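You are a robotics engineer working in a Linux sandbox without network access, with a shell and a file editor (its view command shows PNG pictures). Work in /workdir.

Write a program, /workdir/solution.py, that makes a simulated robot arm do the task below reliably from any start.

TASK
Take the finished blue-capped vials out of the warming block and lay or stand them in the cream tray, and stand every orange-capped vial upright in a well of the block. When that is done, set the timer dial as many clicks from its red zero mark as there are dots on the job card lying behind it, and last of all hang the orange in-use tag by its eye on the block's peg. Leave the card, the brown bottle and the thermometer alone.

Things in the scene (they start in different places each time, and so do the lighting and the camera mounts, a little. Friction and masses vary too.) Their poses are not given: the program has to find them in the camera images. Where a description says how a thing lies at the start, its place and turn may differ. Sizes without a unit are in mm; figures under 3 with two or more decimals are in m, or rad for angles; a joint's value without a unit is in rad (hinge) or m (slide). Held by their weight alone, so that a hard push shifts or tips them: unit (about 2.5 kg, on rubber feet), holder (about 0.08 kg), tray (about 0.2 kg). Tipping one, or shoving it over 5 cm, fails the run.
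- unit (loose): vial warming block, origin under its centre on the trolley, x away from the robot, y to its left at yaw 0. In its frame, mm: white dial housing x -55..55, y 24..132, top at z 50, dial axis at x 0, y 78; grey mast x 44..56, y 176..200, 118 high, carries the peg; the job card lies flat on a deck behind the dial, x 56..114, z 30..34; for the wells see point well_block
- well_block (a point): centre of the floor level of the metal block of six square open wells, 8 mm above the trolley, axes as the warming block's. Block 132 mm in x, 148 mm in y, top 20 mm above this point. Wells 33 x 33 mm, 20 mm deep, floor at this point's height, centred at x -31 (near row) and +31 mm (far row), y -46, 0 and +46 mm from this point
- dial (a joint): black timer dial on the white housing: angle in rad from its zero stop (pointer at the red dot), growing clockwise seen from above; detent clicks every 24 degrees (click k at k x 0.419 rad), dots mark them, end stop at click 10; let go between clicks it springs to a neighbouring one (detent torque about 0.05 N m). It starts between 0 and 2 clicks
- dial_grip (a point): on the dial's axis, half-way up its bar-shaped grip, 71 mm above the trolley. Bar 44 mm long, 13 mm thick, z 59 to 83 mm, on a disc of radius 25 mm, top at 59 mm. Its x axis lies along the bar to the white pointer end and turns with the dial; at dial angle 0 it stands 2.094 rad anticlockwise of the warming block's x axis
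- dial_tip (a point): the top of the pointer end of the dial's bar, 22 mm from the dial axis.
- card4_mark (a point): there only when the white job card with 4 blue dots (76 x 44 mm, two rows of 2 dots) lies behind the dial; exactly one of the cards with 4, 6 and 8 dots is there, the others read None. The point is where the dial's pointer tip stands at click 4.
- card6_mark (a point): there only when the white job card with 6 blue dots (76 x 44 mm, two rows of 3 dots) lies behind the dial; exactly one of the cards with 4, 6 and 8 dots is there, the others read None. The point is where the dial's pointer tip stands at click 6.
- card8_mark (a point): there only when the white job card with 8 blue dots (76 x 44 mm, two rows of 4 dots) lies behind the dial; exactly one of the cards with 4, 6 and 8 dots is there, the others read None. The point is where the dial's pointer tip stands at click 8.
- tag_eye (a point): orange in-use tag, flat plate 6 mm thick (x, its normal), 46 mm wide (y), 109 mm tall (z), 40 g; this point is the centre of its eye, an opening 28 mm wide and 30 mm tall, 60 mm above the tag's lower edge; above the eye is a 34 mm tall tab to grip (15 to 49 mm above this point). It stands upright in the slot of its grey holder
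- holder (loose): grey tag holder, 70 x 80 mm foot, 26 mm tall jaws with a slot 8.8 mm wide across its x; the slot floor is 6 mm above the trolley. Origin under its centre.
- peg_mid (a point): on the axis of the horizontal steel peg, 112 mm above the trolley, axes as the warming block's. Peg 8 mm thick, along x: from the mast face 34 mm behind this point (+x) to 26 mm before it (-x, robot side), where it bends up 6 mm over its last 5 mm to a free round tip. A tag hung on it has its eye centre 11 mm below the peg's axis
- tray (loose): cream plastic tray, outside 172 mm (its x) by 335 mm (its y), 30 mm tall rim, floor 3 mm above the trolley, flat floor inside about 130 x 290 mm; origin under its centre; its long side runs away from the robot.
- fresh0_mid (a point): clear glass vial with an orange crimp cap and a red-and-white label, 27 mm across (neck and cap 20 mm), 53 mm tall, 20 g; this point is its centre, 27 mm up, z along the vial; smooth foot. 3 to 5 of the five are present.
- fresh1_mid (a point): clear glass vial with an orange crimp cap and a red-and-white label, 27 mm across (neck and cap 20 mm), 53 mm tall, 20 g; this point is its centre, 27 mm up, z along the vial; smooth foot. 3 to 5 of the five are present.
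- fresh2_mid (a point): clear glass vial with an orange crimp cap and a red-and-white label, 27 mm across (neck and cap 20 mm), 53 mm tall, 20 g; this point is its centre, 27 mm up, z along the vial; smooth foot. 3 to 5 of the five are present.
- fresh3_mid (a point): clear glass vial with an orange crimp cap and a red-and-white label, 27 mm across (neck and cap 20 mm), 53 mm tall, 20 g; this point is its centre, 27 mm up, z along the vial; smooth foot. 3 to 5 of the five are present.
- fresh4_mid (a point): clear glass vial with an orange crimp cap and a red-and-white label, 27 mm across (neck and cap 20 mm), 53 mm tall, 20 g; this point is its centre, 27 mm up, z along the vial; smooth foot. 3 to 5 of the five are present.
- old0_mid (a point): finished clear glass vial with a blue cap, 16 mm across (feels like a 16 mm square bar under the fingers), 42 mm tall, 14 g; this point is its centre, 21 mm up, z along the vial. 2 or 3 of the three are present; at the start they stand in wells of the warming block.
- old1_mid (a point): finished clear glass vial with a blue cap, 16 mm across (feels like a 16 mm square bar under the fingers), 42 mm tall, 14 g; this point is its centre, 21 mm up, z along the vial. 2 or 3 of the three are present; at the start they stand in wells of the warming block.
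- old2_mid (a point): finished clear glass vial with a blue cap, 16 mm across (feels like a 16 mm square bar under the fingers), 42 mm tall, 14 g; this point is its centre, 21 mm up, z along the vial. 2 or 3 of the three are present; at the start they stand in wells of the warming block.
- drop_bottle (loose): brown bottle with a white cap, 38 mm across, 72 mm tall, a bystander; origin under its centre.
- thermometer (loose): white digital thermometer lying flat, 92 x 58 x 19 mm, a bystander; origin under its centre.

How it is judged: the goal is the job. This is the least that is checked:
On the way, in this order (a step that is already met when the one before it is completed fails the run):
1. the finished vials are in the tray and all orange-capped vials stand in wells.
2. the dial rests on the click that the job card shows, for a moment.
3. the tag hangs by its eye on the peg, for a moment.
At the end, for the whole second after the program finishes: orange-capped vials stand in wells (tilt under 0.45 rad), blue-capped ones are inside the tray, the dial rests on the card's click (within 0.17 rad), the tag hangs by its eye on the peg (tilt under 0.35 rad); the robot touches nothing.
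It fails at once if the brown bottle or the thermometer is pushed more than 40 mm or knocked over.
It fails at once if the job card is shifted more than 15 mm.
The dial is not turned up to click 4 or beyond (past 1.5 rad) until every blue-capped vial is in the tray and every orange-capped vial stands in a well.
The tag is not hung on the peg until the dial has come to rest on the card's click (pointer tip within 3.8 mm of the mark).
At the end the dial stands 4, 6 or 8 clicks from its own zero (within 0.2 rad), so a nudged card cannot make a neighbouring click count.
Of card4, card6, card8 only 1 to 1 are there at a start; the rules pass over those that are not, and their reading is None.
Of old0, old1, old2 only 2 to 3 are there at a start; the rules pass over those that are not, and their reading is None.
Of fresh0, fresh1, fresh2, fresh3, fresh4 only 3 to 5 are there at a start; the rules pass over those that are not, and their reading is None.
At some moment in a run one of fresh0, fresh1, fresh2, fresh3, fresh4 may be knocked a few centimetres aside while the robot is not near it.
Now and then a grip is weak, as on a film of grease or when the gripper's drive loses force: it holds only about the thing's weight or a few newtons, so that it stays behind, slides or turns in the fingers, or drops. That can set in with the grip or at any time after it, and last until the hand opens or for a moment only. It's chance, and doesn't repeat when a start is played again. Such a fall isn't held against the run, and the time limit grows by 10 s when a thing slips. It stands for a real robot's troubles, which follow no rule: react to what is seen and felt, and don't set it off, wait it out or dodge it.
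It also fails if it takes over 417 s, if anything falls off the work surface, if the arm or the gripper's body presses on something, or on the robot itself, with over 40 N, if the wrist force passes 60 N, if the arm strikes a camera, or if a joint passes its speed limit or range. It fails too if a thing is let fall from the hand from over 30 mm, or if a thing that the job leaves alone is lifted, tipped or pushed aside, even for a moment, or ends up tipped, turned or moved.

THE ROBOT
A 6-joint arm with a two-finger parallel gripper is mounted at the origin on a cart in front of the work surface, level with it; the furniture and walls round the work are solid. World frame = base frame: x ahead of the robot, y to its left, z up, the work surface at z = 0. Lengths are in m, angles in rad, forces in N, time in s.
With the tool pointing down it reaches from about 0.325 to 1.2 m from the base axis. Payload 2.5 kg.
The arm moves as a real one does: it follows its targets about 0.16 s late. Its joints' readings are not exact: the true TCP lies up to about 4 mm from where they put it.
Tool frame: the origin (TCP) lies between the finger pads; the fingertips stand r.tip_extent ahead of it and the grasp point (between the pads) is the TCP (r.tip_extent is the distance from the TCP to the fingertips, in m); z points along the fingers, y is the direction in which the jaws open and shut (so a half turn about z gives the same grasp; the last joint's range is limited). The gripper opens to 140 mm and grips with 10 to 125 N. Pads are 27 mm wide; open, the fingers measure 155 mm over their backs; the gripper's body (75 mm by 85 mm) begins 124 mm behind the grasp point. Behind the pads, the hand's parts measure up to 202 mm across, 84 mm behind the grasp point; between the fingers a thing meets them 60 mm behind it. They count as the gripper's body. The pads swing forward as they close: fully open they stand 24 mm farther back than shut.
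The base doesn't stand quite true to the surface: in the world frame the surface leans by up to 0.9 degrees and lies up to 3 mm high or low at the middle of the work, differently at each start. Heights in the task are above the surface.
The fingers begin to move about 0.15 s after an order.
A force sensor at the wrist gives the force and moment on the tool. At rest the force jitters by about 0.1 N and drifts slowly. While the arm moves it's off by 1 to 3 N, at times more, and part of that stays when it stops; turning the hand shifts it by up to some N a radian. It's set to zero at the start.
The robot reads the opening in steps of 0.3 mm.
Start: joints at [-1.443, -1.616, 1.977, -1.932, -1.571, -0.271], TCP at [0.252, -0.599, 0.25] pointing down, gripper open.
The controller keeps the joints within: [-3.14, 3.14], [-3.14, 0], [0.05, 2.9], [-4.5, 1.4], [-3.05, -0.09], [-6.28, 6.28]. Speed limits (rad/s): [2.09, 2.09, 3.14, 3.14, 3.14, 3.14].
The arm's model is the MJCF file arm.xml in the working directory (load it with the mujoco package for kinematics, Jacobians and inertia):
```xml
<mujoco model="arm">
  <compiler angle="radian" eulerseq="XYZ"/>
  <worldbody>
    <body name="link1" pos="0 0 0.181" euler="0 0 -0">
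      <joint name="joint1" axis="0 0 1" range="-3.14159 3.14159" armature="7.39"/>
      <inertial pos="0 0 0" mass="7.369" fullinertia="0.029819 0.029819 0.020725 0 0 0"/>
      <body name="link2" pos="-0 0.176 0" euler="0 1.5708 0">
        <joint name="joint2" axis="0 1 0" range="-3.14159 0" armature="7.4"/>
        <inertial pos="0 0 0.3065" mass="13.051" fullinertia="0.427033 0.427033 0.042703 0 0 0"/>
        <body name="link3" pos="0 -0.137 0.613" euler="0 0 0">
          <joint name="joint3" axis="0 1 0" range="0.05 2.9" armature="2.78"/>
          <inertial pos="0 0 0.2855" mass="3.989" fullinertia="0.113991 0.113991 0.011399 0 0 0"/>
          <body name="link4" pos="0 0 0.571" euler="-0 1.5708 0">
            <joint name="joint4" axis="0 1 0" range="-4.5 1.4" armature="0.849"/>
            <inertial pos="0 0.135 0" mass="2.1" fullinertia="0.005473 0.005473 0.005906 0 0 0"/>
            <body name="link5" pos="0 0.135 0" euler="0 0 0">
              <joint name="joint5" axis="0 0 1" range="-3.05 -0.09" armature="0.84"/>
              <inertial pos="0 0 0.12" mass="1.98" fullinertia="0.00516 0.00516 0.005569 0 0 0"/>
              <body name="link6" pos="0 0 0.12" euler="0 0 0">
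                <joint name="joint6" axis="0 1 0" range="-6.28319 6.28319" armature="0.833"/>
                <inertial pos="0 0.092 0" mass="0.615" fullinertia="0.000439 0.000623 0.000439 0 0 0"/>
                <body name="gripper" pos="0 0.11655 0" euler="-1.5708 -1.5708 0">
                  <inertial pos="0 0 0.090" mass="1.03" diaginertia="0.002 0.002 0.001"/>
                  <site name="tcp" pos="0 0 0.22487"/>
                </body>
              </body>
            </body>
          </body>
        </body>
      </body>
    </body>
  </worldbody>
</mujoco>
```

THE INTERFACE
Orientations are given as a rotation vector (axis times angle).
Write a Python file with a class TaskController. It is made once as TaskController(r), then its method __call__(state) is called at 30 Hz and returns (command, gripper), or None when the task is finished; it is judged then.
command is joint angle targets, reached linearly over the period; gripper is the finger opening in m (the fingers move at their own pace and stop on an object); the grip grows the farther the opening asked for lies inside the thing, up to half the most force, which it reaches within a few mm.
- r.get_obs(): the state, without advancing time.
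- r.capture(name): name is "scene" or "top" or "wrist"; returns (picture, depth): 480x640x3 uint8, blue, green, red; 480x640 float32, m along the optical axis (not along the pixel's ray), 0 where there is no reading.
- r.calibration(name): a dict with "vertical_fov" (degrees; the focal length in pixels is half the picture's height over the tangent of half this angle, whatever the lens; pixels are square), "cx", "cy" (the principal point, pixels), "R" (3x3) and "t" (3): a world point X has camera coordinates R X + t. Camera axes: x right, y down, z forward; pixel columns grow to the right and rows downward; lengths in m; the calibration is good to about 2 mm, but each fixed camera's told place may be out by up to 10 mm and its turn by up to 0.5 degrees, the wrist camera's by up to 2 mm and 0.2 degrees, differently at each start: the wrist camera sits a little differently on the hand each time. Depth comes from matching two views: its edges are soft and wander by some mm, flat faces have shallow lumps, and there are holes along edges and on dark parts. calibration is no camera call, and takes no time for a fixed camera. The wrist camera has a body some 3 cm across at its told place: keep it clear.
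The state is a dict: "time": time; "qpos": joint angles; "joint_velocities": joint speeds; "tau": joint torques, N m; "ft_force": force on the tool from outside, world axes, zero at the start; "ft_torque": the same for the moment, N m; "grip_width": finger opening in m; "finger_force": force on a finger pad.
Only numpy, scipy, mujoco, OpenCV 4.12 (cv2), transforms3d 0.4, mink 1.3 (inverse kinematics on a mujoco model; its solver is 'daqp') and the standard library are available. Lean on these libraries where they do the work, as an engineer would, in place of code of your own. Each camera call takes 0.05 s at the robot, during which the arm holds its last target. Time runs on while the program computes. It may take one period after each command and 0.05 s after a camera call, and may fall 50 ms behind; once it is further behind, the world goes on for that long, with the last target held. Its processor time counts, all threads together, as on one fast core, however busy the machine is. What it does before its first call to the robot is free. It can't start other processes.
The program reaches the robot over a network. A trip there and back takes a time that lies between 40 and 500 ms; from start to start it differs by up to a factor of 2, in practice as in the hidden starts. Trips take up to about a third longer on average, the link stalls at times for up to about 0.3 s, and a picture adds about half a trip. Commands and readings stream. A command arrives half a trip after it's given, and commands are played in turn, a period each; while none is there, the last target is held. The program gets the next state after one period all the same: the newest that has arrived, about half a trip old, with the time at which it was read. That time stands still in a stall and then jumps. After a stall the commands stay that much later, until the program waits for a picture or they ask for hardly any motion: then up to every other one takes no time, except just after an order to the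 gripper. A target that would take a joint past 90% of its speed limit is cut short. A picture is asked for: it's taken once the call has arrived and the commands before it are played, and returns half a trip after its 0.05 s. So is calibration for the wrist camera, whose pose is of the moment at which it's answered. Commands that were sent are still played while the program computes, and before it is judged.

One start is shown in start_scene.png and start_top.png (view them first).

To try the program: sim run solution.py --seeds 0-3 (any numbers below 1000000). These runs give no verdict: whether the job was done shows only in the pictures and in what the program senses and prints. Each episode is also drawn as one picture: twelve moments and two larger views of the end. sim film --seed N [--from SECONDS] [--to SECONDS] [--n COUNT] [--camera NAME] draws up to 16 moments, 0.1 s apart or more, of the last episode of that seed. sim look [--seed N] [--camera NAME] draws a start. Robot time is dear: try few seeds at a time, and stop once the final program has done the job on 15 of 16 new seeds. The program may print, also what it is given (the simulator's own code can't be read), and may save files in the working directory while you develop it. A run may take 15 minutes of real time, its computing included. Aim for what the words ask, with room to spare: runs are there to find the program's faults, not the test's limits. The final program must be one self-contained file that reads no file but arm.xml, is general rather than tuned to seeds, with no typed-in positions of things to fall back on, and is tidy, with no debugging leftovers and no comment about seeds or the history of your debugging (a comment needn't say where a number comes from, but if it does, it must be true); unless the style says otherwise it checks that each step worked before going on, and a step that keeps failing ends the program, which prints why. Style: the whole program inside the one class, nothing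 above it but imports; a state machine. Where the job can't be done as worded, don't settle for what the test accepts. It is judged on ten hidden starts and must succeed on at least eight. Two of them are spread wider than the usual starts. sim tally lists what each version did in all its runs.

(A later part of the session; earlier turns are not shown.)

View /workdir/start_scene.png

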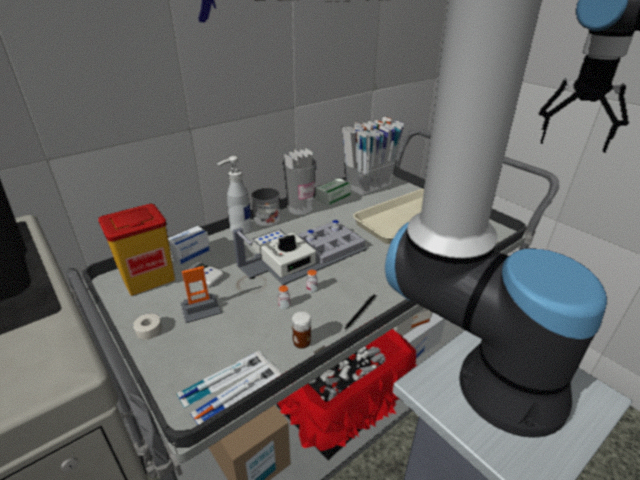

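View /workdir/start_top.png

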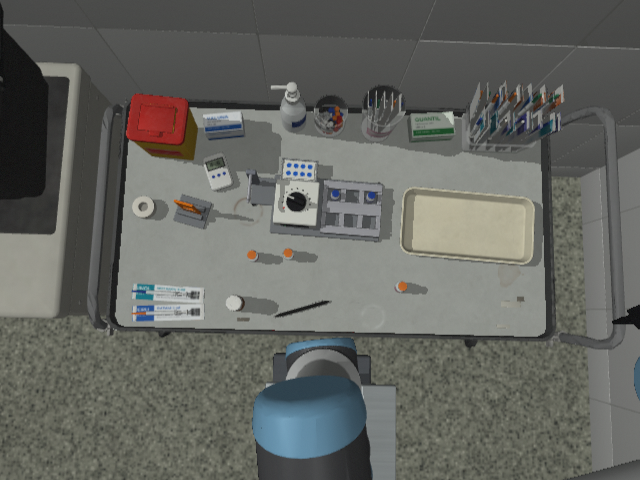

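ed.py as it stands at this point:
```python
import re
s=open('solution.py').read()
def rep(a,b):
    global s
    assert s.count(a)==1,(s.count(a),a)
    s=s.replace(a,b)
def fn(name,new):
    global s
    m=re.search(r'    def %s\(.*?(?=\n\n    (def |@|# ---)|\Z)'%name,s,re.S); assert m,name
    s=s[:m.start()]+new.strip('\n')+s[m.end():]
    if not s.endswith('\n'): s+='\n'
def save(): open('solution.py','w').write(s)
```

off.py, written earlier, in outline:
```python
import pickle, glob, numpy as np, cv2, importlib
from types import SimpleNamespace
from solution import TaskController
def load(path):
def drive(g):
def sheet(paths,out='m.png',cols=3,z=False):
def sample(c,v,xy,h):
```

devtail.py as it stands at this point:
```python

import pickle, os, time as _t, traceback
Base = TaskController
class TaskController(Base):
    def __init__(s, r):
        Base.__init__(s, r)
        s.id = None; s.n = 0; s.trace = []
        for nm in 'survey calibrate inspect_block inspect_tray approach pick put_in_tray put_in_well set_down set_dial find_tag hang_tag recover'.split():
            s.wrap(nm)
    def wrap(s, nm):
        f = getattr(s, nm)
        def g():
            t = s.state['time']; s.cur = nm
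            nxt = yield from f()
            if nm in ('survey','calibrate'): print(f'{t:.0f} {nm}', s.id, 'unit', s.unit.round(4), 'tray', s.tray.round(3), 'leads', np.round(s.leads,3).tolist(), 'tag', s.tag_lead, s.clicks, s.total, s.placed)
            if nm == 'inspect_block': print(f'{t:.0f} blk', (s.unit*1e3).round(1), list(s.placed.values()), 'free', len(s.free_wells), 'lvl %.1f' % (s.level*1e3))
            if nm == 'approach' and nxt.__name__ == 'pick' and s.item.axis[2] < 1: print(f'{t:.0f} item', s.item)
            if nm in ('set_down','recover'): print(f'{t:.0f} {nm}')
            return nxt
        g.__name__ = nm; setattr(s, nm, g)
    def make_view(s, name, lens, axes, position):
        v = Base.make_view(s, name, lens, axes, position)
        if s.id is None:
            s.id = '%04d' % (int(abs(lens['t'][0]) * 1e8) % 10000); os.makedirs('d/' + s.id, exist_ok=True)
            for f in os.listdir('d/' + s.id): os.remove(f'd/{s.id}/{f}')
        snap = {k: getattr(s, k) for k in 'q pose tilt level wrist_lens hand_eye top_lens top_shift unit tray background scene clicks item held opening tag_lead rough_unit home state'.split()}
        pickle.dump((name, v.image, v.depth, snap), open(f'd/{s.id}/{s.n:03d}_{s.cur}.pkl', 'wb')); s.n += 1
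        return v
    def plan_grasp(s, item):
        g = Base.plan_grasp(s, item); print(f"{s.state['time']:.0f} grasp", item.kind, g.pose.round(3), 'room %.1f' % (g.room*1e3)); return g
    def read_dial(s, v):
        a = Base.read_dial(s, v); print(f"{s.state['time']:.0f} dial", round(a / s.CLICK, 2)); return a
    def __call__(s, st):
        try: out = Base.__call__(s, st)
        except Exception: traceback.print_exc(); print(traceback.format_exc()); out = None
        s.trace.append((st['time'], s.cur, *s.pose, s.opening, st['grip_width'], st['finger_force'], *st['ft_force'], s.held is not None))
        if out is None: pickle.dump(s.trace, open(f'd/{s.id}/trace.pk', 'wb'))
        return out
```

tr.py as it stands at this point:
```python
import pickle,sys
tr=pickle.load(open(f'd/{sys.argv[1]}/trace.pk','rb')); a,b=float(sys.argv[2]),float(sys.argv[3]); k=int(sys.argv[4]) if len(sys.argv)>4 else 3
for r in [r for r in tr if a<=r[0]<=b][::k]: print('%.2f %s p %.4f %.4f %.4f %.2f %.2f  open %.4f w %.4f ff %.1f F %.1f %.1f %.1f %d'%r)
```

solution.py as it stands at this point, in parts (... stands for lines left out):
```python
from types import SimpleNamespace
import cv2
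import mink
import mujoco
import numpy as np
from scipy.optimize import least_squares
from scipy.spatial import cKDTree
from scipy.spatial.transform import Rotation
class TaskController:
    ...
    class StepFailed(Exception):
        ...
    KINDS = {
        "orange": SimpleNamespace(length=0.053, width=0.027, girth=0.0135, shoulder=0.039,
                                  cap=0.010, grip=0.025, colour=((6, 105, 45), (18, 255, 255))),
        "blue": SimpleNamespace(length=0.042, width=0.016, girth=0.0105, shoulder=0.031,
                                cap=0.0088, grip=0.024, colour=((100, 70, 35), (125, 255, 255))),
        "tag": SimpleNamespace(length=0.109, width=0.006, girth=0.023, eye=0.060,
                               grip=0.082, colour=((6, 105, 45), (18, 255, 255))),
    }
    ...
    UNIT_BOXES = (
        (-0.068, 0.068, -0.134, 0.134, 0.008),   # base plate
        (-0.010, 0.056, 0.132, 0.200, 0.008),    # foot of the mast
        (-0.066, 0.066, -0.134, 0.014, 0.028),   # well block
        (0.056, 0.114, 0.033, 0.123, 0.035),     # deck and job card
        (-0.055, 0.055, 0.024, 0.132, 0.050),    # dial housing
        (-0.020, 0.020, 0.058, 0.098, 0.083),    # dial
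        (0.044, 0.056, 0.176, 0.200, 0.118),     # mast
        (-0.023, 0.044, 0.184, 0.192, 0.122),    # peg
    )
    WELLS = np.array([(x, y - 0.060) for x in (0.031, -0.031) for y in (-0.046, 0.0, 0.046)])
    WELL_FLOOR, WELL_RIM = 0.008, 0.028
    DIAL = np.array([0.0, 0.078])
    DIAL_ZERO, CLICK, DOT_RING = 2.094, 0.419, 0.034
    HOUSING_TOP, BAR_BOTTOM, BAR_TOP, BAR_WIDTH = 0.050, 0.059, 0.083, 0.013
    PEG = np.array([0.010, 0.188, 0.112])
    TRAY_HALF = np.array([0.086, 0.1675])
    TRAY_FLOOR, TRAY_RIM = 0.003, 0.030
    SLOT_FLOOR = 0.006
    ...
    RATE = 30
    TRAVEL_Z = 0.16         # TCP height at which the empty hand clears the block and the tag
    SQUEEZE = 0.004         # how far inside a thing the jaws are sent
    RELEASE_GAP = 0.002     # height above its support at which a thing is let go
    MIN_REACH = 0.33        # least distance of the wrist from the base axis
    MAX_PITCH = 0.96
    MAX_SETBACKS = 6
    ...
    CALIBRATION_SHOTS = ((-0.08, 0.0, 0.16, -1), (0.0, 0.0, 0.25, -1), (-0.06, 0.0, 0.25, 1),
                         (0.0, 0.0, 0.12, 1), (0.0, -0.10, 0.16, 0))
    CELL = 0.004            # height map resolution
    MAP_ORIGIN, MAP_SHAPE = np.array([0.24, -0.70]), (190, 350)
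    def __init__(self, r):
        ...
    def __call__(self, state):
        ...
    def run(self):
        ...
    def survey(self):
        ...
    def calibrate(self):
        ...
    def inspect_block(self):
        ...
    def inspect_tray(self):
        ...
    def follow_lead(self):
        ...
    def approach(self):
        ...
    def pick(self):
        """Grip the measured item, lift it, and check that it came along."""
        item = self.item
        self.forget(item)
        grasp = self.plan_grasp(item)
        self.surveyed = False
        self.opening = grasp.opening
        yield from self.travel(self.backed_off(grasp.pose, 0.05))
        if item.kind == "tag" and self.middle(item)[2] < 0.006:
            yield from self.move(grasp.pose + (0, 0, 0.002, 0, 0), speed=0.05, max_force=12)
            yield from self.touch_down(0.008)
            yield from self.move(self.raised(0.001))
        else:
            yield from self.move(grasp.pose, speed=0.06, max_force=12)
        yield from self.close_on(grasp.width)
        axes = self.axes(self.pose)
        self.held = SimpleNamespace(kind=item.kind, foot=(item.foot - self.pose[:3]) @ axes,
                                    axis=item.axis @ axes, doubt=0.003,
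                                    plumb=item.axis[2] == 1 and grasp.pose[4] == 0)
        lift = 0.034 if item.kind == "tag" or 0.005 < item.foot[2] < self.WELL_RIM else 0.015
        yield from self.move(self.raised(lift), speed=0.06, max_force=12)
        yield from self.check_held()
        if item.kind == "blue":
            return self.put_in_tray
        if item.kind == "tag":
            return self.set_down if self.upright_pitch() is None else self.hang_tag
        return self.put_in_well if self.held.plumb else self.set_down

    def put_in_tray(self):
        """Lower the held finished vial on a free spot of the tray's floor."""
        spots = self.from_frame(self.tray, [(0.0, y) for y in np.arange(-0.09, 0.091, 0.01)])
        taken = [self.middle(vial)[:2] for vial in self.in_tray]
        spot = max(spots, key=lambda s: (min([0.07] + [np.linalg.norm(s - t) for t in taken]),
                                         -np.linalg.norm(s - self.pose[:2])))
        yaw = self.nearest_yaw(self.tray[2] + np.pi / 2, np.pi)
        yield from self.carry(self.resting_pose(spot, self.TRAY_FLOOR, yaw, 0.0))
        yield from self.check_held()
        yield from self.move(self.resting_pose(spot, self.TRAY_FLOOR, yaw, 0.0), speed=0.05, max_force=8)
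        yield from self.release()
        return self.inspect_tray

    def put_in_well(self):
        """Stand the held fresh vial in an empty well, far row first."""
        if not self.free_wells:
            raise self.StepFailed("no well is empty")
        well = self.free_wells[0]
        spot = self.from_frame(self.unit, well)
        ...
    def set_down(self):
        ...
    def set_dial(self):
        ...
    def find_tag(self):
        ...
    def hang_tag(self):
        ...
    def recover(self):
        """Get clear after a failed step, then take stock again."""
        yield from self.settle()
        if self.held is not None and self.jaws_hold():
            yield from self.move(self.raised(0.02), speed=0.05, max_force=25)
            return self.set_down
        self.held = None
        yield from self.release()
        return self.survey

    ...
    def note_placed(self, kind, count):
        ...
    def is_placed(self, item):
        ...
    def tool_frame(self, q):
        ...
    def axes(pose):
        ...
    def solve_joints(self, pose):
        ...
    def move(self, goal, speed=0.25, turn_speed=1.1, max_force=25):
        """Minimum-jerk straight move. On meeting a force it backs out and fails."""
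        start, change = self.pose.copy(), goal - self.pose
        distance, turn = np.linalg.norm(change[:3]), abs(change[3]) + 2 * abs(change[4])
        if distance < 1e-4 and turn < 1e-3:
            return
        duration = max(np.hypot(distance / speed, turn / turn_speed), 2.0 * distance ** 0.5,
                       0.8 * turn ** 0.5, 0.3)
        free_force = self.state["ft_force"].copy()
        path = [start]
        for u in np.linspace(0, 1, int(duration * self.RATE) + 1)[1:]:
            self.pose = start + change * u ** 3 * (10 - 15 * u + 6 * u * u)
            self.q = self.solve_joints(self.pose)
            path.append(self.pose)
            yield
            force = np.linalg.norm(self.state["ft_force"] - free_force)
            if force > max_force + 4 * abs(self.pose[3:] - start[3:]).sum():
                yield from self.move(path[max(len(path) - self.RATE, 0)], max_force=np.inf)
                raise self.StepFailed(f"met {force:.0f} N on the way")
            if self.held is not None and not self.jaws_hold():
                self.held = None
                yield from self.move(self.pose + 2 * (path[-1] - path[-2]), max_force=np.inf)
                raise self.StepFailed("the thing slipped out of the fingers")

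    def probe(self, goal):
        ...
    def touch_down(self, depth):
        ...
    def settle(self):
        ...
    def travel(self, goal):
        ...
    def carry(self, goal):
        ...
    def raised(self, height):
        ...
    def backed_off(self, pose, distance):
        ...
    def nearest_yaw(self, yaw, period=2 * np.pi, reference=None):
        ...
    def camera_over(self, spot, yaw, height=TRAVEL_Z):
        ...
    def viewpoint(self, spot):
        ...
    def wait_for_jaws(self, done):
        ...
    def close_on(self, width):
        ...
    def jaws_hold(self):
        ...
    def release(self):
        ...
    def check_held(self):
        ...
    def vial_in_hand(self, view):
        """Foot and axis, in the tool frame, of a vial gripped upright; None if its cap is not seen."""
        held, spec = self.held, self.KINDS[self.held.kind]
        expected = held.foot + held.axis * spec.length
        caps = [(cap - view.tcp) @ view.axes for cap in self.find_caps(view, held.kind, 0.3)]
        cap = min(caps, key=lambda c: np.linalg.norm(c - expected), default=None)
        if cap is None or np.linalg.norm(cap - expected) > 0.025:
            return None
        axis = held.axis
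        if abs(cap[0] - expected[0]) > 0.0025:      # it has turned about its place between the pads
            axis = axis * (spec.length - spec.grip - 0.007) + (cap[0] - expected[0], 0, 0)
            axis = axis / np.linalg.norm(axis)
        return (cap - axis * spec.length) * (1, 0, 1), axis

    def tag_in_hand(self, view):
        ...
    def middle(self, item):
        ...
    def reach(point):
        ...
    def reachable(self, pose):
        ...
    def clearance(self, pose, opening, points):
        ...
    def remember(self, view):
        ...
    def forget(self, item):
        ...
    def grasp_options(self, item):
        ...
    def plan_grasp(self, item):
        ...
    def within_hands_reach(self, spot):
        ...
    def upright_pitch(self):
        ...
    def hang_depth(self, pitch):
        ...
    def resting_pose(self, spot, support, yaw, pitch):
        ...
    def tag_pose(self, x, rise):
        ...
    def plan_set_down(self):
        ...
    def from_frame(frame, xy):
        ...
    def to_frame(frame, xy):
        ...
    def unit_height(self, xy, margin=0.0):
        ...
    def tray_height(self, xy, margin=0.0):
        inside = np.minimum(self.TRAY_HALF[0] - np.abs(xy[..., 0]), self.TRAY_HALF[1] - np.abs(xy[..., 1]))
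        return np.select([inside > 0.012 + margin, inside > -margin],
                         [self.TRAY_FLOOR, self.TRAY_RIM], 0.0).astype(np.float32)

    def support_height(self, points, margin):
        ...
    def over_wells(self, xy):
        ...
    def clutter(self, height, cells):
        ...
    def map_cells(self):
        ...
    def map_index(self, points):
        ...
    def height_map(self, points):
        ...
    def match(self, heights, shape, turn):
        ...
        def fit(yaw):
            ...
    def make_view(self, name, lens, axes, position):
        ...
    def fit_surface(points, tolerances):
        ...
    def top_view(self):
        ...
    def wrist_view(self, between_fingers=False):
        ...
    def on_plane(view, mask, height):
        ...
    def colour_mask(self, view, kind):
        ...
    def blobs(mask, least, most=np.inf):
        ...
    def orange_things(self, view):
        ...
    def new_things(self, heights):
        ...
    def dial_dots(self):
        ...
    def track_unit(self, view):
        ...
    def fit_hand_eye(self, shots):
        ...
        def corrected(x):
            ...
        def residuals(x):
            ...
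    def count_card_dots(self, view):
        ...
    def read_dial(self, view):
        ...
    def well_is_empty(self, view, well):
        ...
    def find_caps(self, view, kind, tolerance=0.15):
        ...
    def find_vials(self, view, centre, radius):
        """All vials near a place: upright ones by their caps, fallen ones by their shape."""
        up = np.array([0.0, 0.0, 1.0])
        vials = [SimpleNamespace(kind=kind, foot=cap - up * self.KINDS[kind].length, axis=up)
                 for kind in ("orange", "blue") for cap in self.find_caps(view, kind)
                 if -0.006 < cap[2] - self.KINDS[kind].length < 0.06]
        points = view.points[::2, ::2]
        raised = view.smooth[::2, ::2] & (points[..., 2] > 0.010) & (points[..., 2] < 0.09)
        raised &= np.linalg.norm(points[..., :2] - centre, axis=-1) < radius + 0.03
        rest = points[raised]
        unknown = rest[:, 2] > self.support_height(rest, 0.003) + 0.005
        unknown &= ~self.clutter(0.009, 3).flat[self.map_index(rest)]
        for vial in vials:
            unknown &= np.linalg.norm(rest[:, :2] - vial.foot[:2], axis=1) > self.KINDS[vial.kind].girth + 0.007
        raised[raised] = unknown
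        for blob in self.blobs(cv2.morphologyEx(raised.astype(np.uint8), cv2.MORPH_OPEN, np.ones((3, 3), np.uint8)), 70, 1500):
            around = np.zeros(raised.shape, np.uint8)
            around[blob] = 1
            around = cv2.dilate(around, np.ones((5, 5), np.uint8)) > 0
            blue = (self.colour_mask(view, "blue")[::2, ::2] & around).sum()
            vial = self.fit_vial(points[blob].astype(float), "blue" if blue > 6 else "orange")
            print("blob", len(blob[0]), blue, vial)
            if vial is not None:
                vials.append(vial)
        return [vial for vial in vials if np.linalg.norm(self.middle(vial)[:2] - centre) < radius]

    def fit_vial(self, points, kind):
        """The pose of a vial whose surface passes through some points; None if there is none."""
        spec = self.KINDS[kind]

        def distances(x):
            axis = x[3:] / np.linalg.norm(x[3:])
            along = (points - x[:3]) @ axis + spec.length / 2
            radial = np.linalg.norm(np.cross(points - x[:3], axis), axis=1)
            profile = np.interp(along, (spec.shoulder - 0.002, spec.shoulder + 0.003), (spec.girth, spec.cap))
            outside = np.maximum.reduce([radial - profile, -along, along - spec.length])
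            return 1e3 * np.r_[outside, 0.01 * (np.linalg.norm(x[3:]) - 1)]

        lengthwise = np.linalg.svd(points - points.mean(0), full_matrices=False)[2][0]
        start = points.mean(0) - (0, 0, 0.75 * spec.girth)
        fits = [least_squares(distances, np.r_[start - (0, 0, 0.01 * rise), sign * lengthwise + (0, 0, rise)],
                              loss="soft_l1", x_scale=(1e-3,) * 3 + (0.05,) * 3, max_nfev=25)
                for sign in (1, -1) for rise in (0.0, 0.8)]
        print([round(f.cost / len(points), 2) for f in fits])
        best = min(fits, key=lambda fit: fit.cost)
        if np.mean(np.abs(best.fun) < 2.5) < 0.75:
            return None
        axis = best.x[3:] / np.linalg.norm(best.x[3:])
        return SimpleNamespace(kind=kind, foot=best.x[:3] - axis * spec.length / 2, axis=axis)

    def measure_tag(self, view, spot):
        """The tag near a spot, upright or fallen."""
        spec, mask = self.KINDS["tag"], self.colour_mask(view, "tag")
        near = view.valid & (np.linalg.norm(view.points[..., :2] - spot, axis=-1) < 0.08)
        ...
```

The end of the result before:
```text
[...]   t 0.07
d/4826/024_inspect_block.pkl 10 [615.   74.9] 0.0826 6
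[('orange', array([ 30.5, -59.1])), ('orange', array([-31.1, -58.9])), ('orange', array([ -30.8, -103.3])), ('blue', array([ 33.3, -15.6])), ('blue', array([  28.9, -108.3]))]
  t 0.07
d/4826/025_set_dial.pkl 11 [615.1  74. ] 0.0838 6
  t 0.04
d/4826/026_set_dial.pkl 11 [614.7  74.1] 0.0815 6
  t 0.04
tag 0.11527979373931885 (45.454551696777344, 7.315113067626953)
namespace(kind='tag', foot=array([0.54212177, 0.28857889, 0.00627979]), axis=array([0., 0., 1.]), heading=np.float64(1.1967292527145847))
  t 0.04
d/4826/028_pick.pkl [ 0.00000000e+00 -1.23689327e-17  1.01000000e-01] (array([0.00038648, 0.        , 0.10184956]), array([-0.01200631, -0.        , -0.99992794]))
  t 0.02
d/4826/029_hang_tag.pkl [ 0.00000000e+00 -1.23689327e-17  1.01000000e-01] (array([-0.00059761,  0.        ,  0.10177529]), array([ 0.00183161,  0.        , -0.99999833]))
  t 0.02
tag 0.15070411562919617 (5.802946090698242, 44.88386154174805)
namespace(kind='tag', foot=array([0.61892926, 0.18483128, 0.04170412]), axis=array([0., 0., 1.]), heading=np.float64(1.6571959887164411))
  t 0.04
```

```bash
cd /workdir; python - <<'E'
import ed
from ed import rep,fn,save
rep("~self.clutter(0.009, 3).flat","~(self.clutter(0.009, 5) | self.clutter(0.04, 9)).flat")
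rep('''        if np.mean(np.abs(best.fun) < 2.5) < 0.75:
            return None
        axis = best.x[3:] / np.linalg.norm(best.x[3:])
        return SimpleNamespace(kind=kind, foot=best.x[:3] - axis * spec.length / 2, axis=axis)
''','''        axis = best.x[3:] / np.linalg.norm(best.x[3:])
        spine = best.x[:3] + np.linspace(-0.5, 0.5, 9)[:, None] * spec.length * axis
        gaps = spine[:, 2] - spec.girth * np.hypot(*axis[:2]) - self.support_height(spine, 0.008)
        if np.mean(np.abs(best.fun) < 2.5) < 0.75 or gaps.min() > 0.006 or spine[:, 2].min() < 0.002:
            return None
        return SimpleNamespace(kind=kind, foot=spine[0], axis=axis)
''')
save()
E
cat > topple.py <<'E'

Dev = TaskController
class TaskController(Dev):
    def __init__(s, r):
        Dev.__init__(s, r); s.done = set()
        for nm in ('put_in_tray', 'put_in_well', 'hang_tag'): s.hook(nm)
    def hook(s, nm):
        f = getattr(s, nm)
        def g():
            if nm in s.done or nm not in TOPPLE: return (yield from f())
            s.done.add(nm); s.cur = 'topple'
            xy, sup, yaw = TOPPLE[nm]
            spot = s.from_frame(s.unit, xy) if xy else s.pose[:2].copy()
            pitch = 0.0 if nm == 'hang_tag' else 0.85
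            pose = s.resting_pose(spot, sup, s.nearest_yaw(yaw), pitch)
            yield from s.carry(pose); yield from s.move(pose, speed=.05)
            if nm == 'hang_tag':
                yield from s.settle(); s.held = None; s.opening = .02
                for i in range(25): yield
                yield from s.move(s.pose + np.r_[s.axes(s.pose)[:, 1] * .035, 0, 0], speed=.04)
            yield from s.release()
            print(f"{s.state['time']:.0f} toppled", nm)
            return s.recover
        g.__name__ = nm; setattr(s, nm, g)
E
(cat solution.py devtail.py topple.py; echo "TOPPLE={'put_in_tray':((-0.03,-0.06),0.028,1.57),'put_in_well':(None,0,1.2),'hang_tag':((-0.15,0.1),0,0.4)}") > dev2.py; sed -i "s/((-0.03,-0.06),0.028,1.57)/((0.0,-0.07),0.028,1.57)/" dev2.py; sim run dev2.py --seeds 4
```

```text
seed 4: stopped at 105.42 s: the force at the wrist passed 60 N (105.42 s, 1.34 s of it while the program computed)
  peaks (forces smoothed over 0.04 s; joint_speed as a share of its limit): {'wrist_N': 60.67, 'joint_speed': 0.68}
  printed:
    0 survey 5959 unit [ 0.572  -0.016  -0.0216] tray [ 0.512 -0.348 -0.011] leads [[0.453, 0.33], [0.431, -0.024], [0.417, 0.1], [0.395, -0.121]] tag [0.56366593 0.30604422] None {'orange': 4, 'blue': 0} {'orange': 0, 'blue': 0}
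    cal [ -0.7  -0.4 -19.5   2.5   1.4  -8.    0.1   5.7   4.   12.7] 0.28
    0 calibrate 5959 unit [ 0.5782 -0.018  -0.0185] tray [ 0.518 -0.35  -0.011] leads [[0.459, 0.328], [0.437, -0.026], [0.423, 0.098], [0.401, -0.123]] tag [0.56988605 0.30400976] 8 {'orange': 4, 'blue': 0} {'orange': 0, 'blue': 0}
    17 blk [578.2 -17.9 -17.2] [0, 0] free 4 lvl 3.8
    18 grasp blue [ 0.548 -0.076  0.056 -1.588  0.   ] room 12.0
    inhand [-7.9  0.  -1.9] [ 0.26  0.   -0.97]
    31 toppled put_in_tray
    31 recover
    33 survey 5959 unit [ 0.5782 -0.0179 -0.0172] tray [ 0.518 -0.35  -0.011] leads [[0.459, 0.328], [0.437, -0.026], [0.423, 0.098], [0.401, -0.123]] tag [0.56919533 0.30316276] 8 {'orange': 4, 'blue': 2} {'orange': 0, 'blue': 0}
    [np.float64(0.24), np.float64(0.37), np.float64(0.37), np.float64(0.37)]
    blob 72 0 None
    [np.float64(0.39), np.float64(0.71), np.float64(0.44), np.float64(0.44)]
    blob 121 0 namespace(kind='orange', foot=array([ 0.56969409, -0.5429475 ,  0.0086048 ]), axis=array([-0.88767649,  0.04595955,  0.45816828]))
    [np.float64(0.6), np.float64(0.85), np.float64(0.6), np.float64(0.88)]
    blob 142 0 namespace(kind='orange', foot=array([ 0.43881442, -0.46409215,  0.01485095]), axis=array([ 0.12262821, -0.99157627,  0.04169923]))
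    [np.float64(0.27), np.float64(0.43), np.float64(0.27), np.float64(0.41)]
    blob 71 0 namespace(kind='orange', foot=array([ 0.43947902, -0.46308209,  0.01062803]), axis=array([0.02551112, 0.96077749, 0.27614454]))
    [np.float64(0.28), np.float64(1.32), np.float64(0.36), np.float64(0.33)]
    blob 297 61 namespace(kind='blue', foot=array([ 0.57298256, -0.06859345,  0.03838702]), axis=array([ 0.02432629, -0.99928112, -0.02907705]))
    41 blk [578.1 -17.7 -18.2] [0, 0] free 5 lvl 3.8
    [np.float64(0.27), np.float64(1.39), np.float64(0.32), np.float64(0.32)]
    blob 343 66 namespace(kind='blue', foot=array([ 0.57425631, -0.06865172,  0.03861592]), axis=array([-0.03922737, -0.99816166, -0.04620075]))
    44 item namespace(kind='blue', foot=array([ 0.57425631, -0.06865172,  0.03861592]), axis=array([-0.03922737, -0.99816166, -0.04620075]))
    45 grasp blue [ 0.574 -0.087  0.053  1.532  0.   ] room 10.6
    [np.float64(0.51), np.float64(0.51), np.float64(0.54), np.float64(0.54)]
    blob 100 0 None
    [np.float64(0.59), np.float64(0.63), np.float64(0.4), np.float64(0.55)]
    blob 105 0 namespace(kind='orange', foot=array([ 0.52177054, -0.5161279 ,  0.02354319]), axis=array([ 0.988462  , -0.0106476 , -0.15109435]))
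    [np.float64(0.36), np.float64(0.36), np.float64(0.29), np.float64(1.61)]
    blob 316 70 namespace(kind='blue', foot=array([ 0.51912617, -0.24011247,  0.01405205]), axis=array([-0.01148121, -0.99873795, -0.04889467]))
    [np.float64(0.49), np.float64(0.49), np.float64(0.5), np.float64(0.9)]
    blob 94 0 namespace(kind='orange', foot=array([ 0.44506748, -0.50213919,  0.01627904]), axis=array([-0.31667716,  0.94686149,  0.05629304]))
    [np.float64(2.08), np.float64(2.08), np.float64(2.08), np.float64(2.09)]
    blob 238 0 None
    58 blk [578.2 -17.7 -17.9] [0, 1] free 5 lvl 3.8
    60 grasp blue [ 0.608 -0.033  0.056 -1.589  0.   ] room 12.0
    inhand [-8.7  0.  -2.3] [ 0.28  0.   -0.96]
    inhand [-0.   0.   0.1] [ 0.28  0.   -0.96]
    [np.float64(0.4), np.float64(1.68), np.float64(0.6), np.float64(0.39)]
    blob 87 0 namespace(kind='orange', foot=array([ 0.56567736, -0.51642849,  0.00946735]), axis=array([-0.88917299,  0.00189701,  0.45756726]))
    [np.float64(0.43), np.float64(0.41), np.float64(0.33), np.float64(1.62)]
    blob 304 70 namespace(kind='blue', foot=array([ 0.51856831, -0.23936965,  0.01346706]), axis=array([-0.01659909, -0.99980604, -0.01059923]))
    [np.float64(6.11), np.float64(6.11), np.float64(6.42), np.float64(6.28)]
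    blob 359 0 None
    74 blk [578.1 -17.7 -19.3] [0, 2] free 6 lvl 3.8
    78 grasp orange [ 0.437 -0.024  0.044  1.551  0.   ] room 12.0
    inhand [ 0.9  0.  -0.7] [ 0.  0. -1.]
    88 toppled put_in_well
    88 recover
    89 survey 5959 unit [ 0.5781 -0.0177 -0.0193] tray [ 0.518 -0.35  -0.011] leads [[0.459, 0.328], [0.423, 0.098], [0.401, -0.123], [0.429, -0.045]] tag [0.5695811 0.3036056] 8 {'orange': 4, 'blue': 2} {'orange': 0, 'blue': 2}
    94 blk [578.2 -17.7 -18.2] [0, 2] free 6 lvl 3.8
    [np.float64(0.27), np.float64(0.27), np.float64(0.51), np.float64(0.48)]
    blob 414 0 namespace(kind='orange', foot=array([ 0.43577269, -0.01685994,  0.01412157]), axis=array([-0.32932571, -0.94421369, -0.00225516]))
    98 item namespace(kind='orange', foot=array([ 0.43577269, -0.01685994,  0.01412157]), axis=array([-0.32932571, -0.94421369, -0.00225516]))
    99 grasp orange [ 0.426 -0.044  0.028  1.235  0.637] room 12.0
    105 s, pick: met 19 N on the way
seed 4 drawn, picture: /workdir/pics/film_6_4.png
1 run
```

```bash
cd /workdir; ls d/5959; python -c "
from off import *
fs=sorted(glob.glob('d/5959/*.pkl')); sheet([fs[6],fs[7],fs[9],fs[11],fs[-1],fs[-3]])"; sim film --seed 4 --from 102.5 --to 105.4 --n 8
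```

View /workdir/m.png

```text
000_survey.pkl
001_calibrate.pkl
002_calibrate.pkl
003_calibrate.pkl
004_calibrate.pkl
005_calibrate.pkl
006_inspect_block.pkl
007_pick.pkl
008_survey.pkl
009_inspect_tray.pkl
010_inspect_block.pkl
011_approach.pkl
012_pick.pkl
013_put_in_tray.pkl
014_inspect_tray.pkl
015_inspect_block.pkl
016_pick.pkl
017_put_in_tray.pkl
018_inspect_tray.pkl
019_inspect_block.pkl
020_approach.pkl
021_pick.pkl
022_survey.pkl
023_inspect_block.pkl
024_approach.pkl
picture: /workdir/pics/part_0_4.png
```

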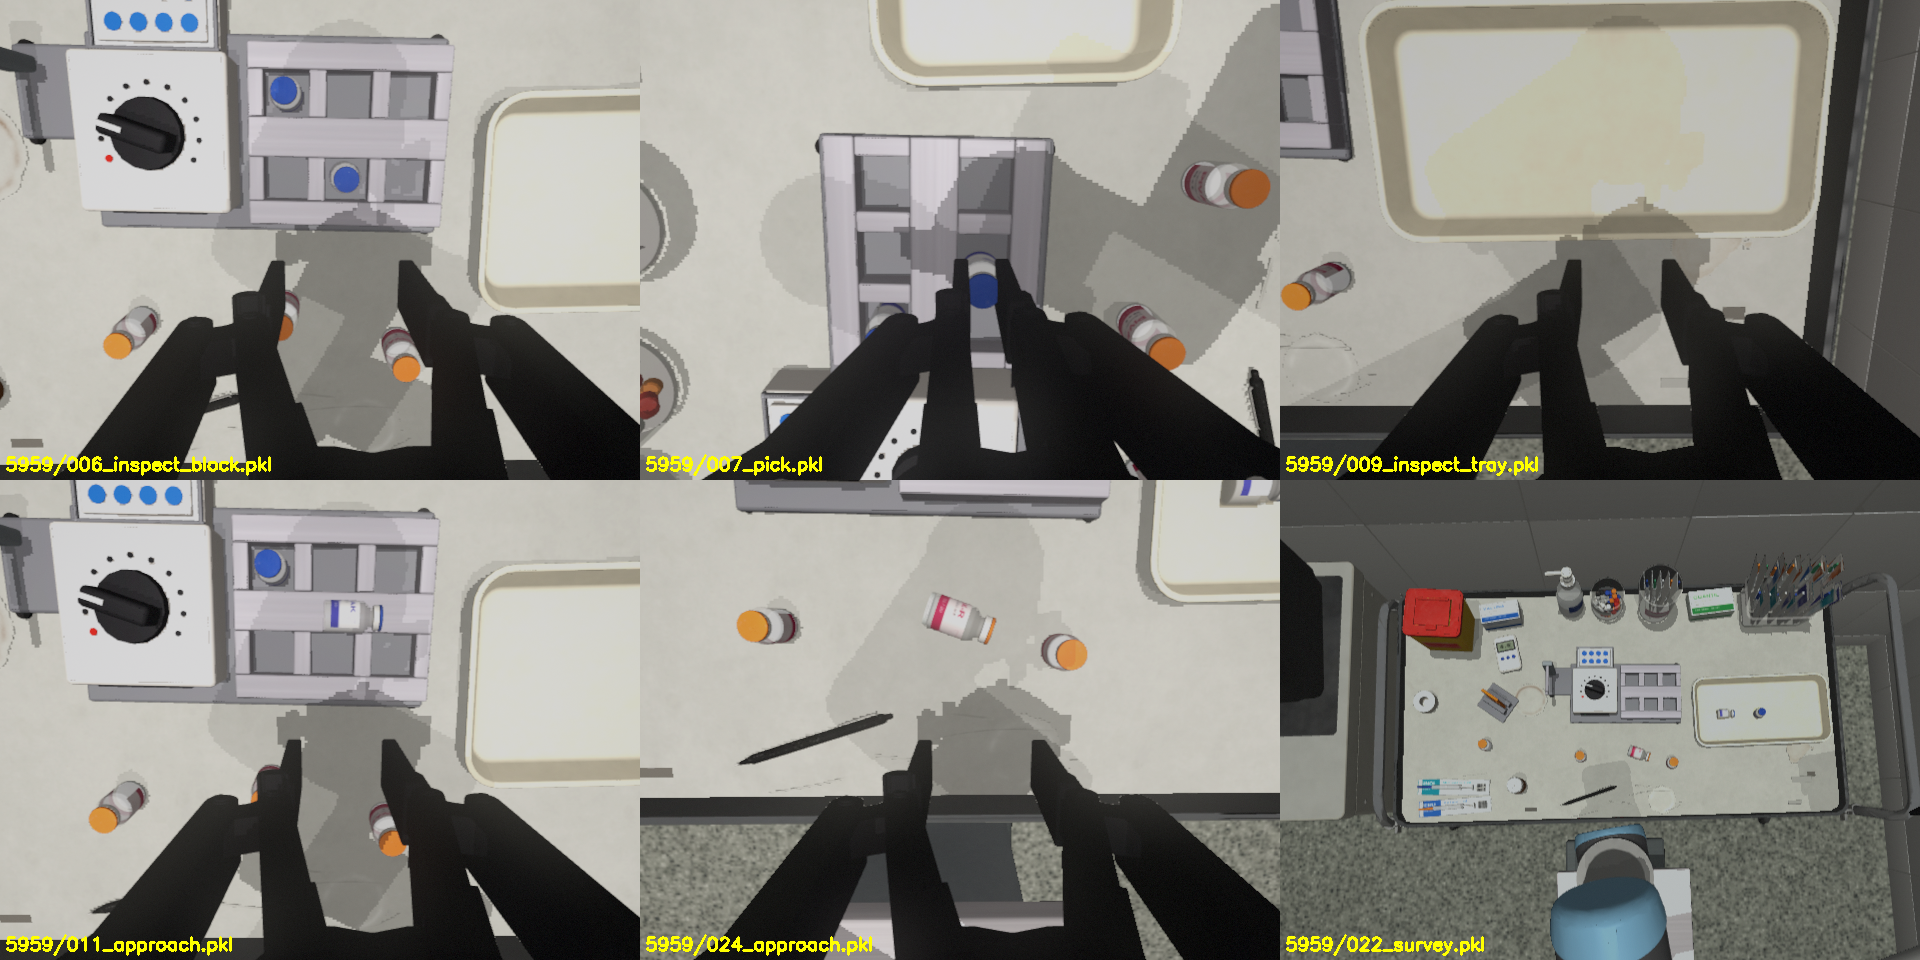

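View /workdir/pics/part_0_4.png

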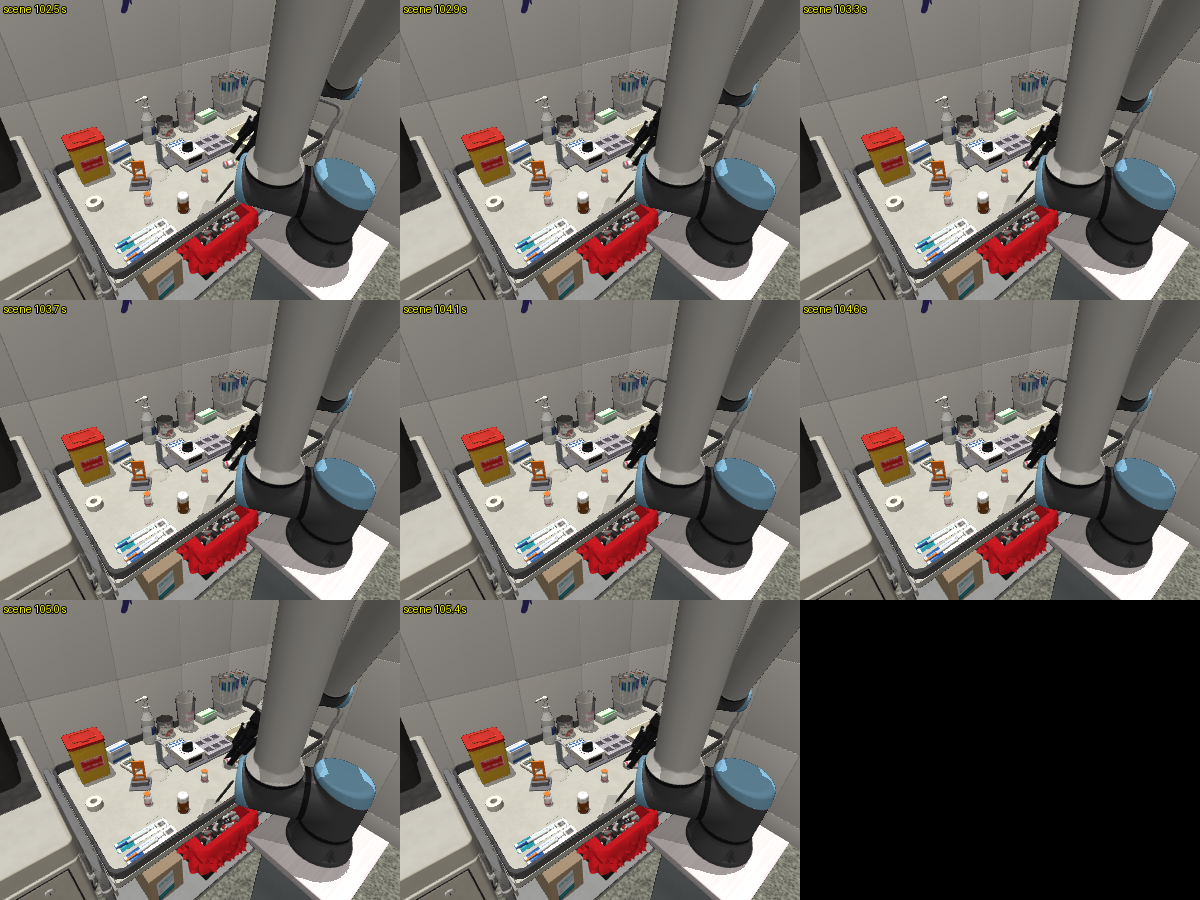

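```bash
cd /workdir; sim film --seed 4 --from 102.4 --to 105.4 --n 16 --camera wrist
```

View /workdir/pics/part_1_4.png

```text
picture: /workdir/pics/part_1_4.png
```

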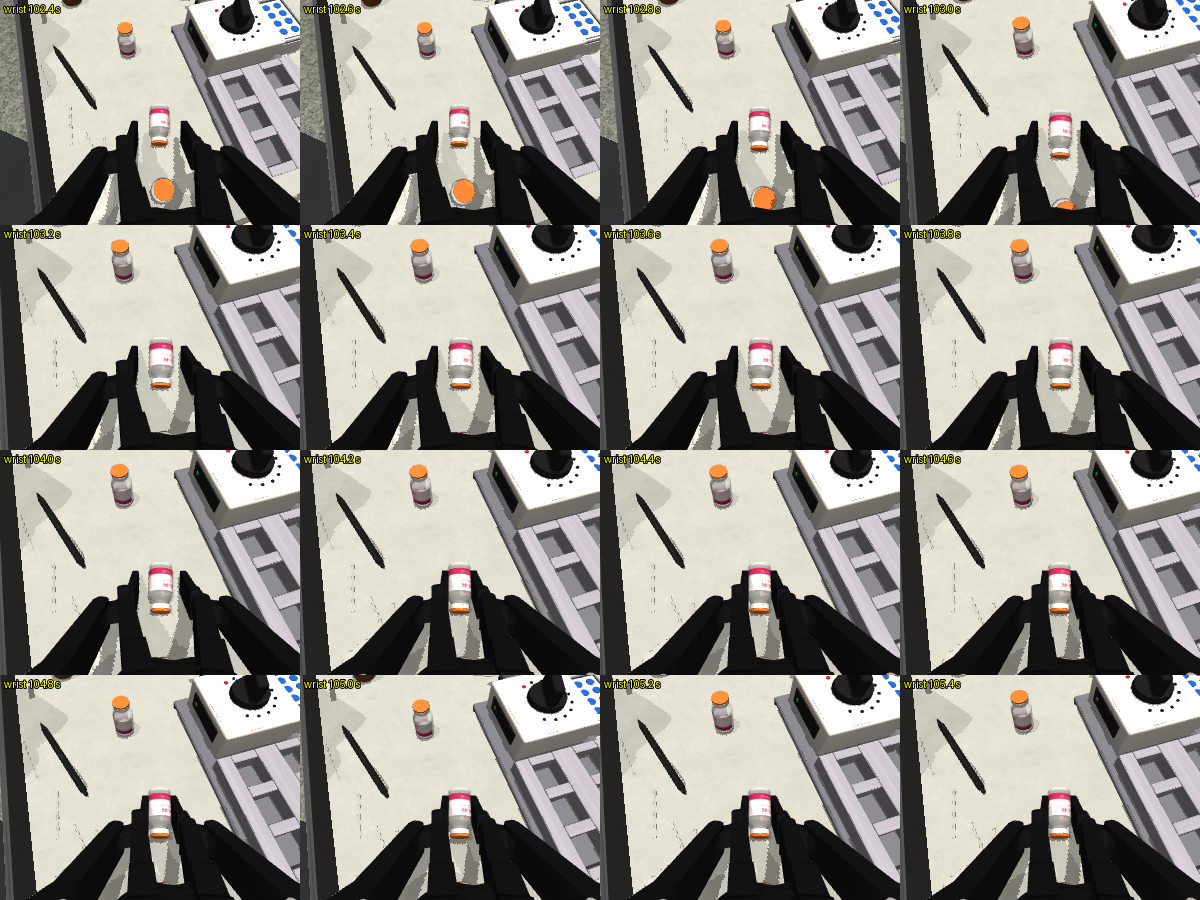

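```bash
cd /workdir; python - <<'E'
import ed
from ed import rep,fn,save
rep('''                yield from self.move(path[max(len(path) - self.RATE, 0)], max_force=np.inf)
''','''                retreat = path[max(len(path) - self.RATE, 0)].copy()
                retreat[2] = max(retreat[2], self.pose[2])
                yield from self.move(retreat, max_force=np.inf)
''')
rep("self.raised(lift), speed=0.06, max_force=12)","self.raised(lift), speed=0.06, max_force=np.inf)")
rep("self.raised(0.02), speed=0.05, max_force=25)","self.raised(0.02), speed=0.05, max_force=np.inf)")
rep('''        if abs(cap[0] - expected[0]) > 0.0025:      # it has turned about its place between the pads
''','''        if held.kind == "orange" and abs(cap[0] - expected[0]) > 0.0025:
            # The vial has turned about its place between the pads.
''')
rep('''        for blob in self.blobs(cv2.morphologyEx(raised.astype(np.uint8), cv2.MORPH_OPEN, np.ones((3, 3), np.uint8)), 70, 1500):
            around = np.zeros(raised.shape, np.uint8)
            around[blob] = 1
            around = cv2.dilate(around, np.ones((5, 5), np.uint8)) > 0
            blue = (self.colour_mask(view, "blue")[::2, ::2] & around).sum()
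            vial = self.fit_vial(points[blob].astype(float), "blue" if blue > 6 else "orange")
            print("blob", len(blob[0]), blue, vial)
            if vial is not None:
                vials.append(vial)
''','''        raised = cv2.morphologyEx(raised.astype(np.uint8), cv2.MORPH_OPEN, np.ones((3, 3), np.uint8))
        for blob in self.blobs(raised, 70, 1500):
            around = np.zeros(view.valid.shape, np.uint8)
            around[::2, ::2][blob] = 1
            around = cv2.dilate(around, np.ones((15, 15), np.uint8)) > 0
            marks = {kind: self.colour_mask(view, kind) & around for kind in ("orange", "blue")}
            kind = max(marks, key=lambda name: marks[name].sum())
            if marks[kind].sum() >= 8:
                mark = self.on_plane(view, marks[kind], np.median(points[blob][:, 2])).mean(0)
                vials += self.fit_vial(points[blob].astype(float), kind, mark)
''')
rep('''    def fit_vial(self, points, kind):
        """The pose of a vial whose surface passes through some points; None if there is none."""''','''    def fit_vial(self, points, kind, mark):
        """The fallen vial, if any, whose surface holds some points; `mark` is where its colour shows."""''')
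rep('''        fits = [least_squares(''','''        signs = (np.sign((mark - start[:2]) @ lengthwise[:2]),) if kind == "orange" else (1, -1)
        fits = [least_squares(''')
rep("for sign in (1, -1) for rise","for sign in signs for rise")
rep('''        print([round(f.cost / len(points), 2) for f in fits])
''','')
rep('''            return None
        return SimpleNamespace(kind=kind, foot=spine[0], axis=axis)''','''            return []
        return [SimpleNamespace(kind=kind, foot=spine[0], axis=axis)]''')
rep("inside > 0.012 + margin","inside > 0.014 + 1.5 * margin")
save()
s=open('devtail.py').read()
s=s.replace("        if out is None: pickle.dump(s.trace, open(f'd/{s.id}/trace.pk', 'wb'))\n","        if s.id:\n            with open(f'd/{s.id}/trace.pk', 'ab') as f: pickle.dump(s.trace[-1], f)\n")
open('devtail.py','w').write(s)
E
cat > tr.py <<'E'
import pickle,sys
tr=[]; f=open(f'd/{sys.argv[1]}/trace.pk','rb')
try:
    while 1: tr.append(pickle.load(f))
except EOFError: pass
a,b=float(sys.argv[2]),float(sys.argv[3]); k=int(sys.argv[4]) if len(sys.argv)>4 else 3
for r in [r for r in tr if a<=r[0]<=b][::k]: print('%.2f %s p %.4f %.4f %.4f %.2f %.2f  open %.4f w %.4f ff %.1f F %.1f %.1f %.1f %d'%r)
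E
(cat solution.py devtail.py topple.py; echo "TOPPLE={'put_in_well':(None,0,1.2),'hang_tag':((-0.15,0.1),0,0.4)}") > dev2.py; sim run dev2.py --seeds 6
```

```text
seed 6: ran (258.13 s, 1.26 s of it while the program computed)
  peaks (forces smoothed over 0.04 s; joint_speed as a share of its limit): {'wrist_N': 8.3, 'joint_speed': 0.69}
  printed:
    0 survey 8786 unit [ 0.616   0.012  -0.1016] tray [ 0.56  -0.36  -0.011] leads [[0.465, -0.0], [0.426, 0.363], [0.374, -0.25]] tag [0.53216677 0.33066436] None {'orange': 3, 'blue': 0} {'orange': 0, 'blue': 0}
    cal [ -1.2   0.7 -18.1   2.6   0.2  -2.5   1.7   6.3   9.1  14.9] 0.32
    0 calibrate 8786 unit [ 0.6145  0.0179 -0.0907] tray [ 0.558 -0.354 -0.011] leads [[0.464, 0.005], [0.424, 0.369], [0.372, -0.244]] tag [0.5306572  0.33653165] 4 {'orange': 3, 'blue': 0} {'orange': 0, 'blue': 0}
    19 blk [614.6  18.1 -90.2] [0, 0] free 4 lvl 9.3
    21 grasp blue [ 0.576 -0.04   0.055 -1.661  0.   ] room 12.0
    inhand [ 2.4  0.  -0. ] [ 0.  0. -1.]
    inhand [-0.  0.  0.] [ 0.  0. -1.]
    35 blk [614.6  18.2 -89.8] [0, 1] free 5 lvl 9.4
    37 grasp blue [ 6.450e-01 -1.000e-03  5.600e-02 -1.661e+00  0.000e+00] room 12.0
    inhand [ 3.  0. -0.] [ 0.  0. -1.]
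    inhand [-0.   0.   3.8] [ 0.  0. -1.]
    53 blk [614.6  18.2 -89.7] [0, 2] free 6 lvl 9.3
    58 grasp orange [0.464 0.006 0.044 1.481 0.   ] room 12.0
    inhand [ 0.6  0.  -0.1] [ 0.  0. -1.]
    69 toppled put_in_well
    69 recover
    71 survey 8786 unit [ 0.6146  0.0182 -0.0897] tray [ 0.558 -0.354 -0.011] leads [[0.439, 0.43], [0.372, -0.244], [0.462, 0.002]] tag [0.52991131 0.33535375] 4 {'orange': 3, 'blue': 2} {'orange': 0, 'blue': 2}
    76 blk [614.6  18.2 -88.9] [0, 2] free 6 lvl 9.4
    80 item namespace(kind='orange', foot=array([0.46538508, 0.01971379, 0.01385809]), axis=array([-0.42208699, -0.90655487, -0.00091452]))
    82 grasp orange [ 0.452 -0.01   0.027  1.135  0.786] room 12.0
    88 set_down
    101 grasp orange [0.461 0.005 0.044 1.482 0.   ] room 12.0
    inhand [0.9 0.  1.1] [ 0.  0. -1.]
    inhand [0.  0.  0.1] [ 0.  0. -1.]
    114 blk [614.6  18.2 -89.5] [1, 2] free 5 lvl 9.3
    119 grasp orange [ 0.372 -0.244  0.044  1.481  0.   ] room 12.0
    inhand [0.7 0.  0.5] [ 0.  0. -1.]
    inhand [-0.1  0.   0.1] [ 0.  0. -1.]
    134 blk [614.7  18.  -88.5] [2, 2] free 4 lvl 9.3
    139 grasp orange [0.437 0.431 0.044 1.482 0.   ] room 12.0
    inhand [ 1.   0.  -0.5] [ 0.  0. -1.]
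    inhand [-0.  0. -0.] [ 0.  0. -1.]
    156 blk [614.5  18.  -90.2] [3, 2] free 3 lvl 9.3
    158 survey 8786 unit [ 0.6145  0.018  -0.0902] tray [ 0.558 -0.354 -0.011] leads [] tag [0.53121678 0.3371326 ] 4 {'orange': 3, 'blue': 2} {'orange': 3, 'blue': 2}
    162 blk [614.8  18.2 -87.2] [3, 2] free 3 lvl 9.3
    169 dial 2.04
    180 dial 3.97
    tag 0.11066637933254242 (46.161014556884766, 6.444194793701172)
    182 grasp tag [0.531 0.338 0.103 1.386 0.   ] room 12.0
    187 s, pick: the thing slipped out of the fingers
    187 recover
    188 survey 8786 unit [ 0.6147  0.0175 -0.0893] tray [ 0.558 -0.354 -0.011] leads [] tag [0.53041337 0.33627372] 4 {'orange': 3, 'blue': 2} {'orange': 3, 'blue': 2}
    198 s, find_tag: the tag is not where it was seen
    198 recover
    200 survey 8786 unit [ 0.6147  0.0175 -0.0893] tray [ 0.558 -0.354 -0.011] leads [[0.652, 0.217]] tag [0.52948262 0.33473178] 4 {'orange': 3, 'blue': 2} {'orange': 3, 'blue': 2}
    210 s, find_tag: the tag is not where it was seen
    210 recover
    211 survey 8786 unit [ 0.6147  0.0175 -0.0893] tray [ 0.558 -0.354 -0.011] leads [] tag [0.53042432 0.33608278] 4 {'orange': 3, 'blue': 2} {'orange': 3, 'blue': 2}
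    222 s, find_tag: the tag is not where it was seen
    222 recover
    223 survey 8786 unit [ 0.6147  0.0175 -0.0893] tray [ 0.558 -0.354 -0.011] leads [[0.651, 0.217]] tag [0.53033762 0.33619225] 4 {'orange': 3, 'blue': 2} {'orange': 3, 'blue': 2}
    233 s, find_tag: the tag is not where it was seen
    233 recover
    235 survey 8786 unit [ 0.6147  0.0175 -0.0893] tray [ 0.558 -0.354 -0.011] leads [] tag [0.53058629 0.33643042] 4 {'orange': 3, 'blue': 2} {'orange': 3, 'blue': 2}
    245 s, find_tag: the tag is not where it was seen
    245 recover
    246 survey 8786 unit [ 0.6147  0.0175 -0.0893] tray [ 0.558 -0.354 -0.011] leads [[0.649, 0.218]] tag [0.52987549 0.33533921] 4 {'orange': 3, 'blue': 2} {'orange': 3, 'blue': 2}
    256 s, find_tag: the tag is not where it was seen
    Giving up, as find_tag keeps failing: the tag is not where it was seen
seed 6 drawn, picture: /workdir/pics/film_7_6.png
1 run
```

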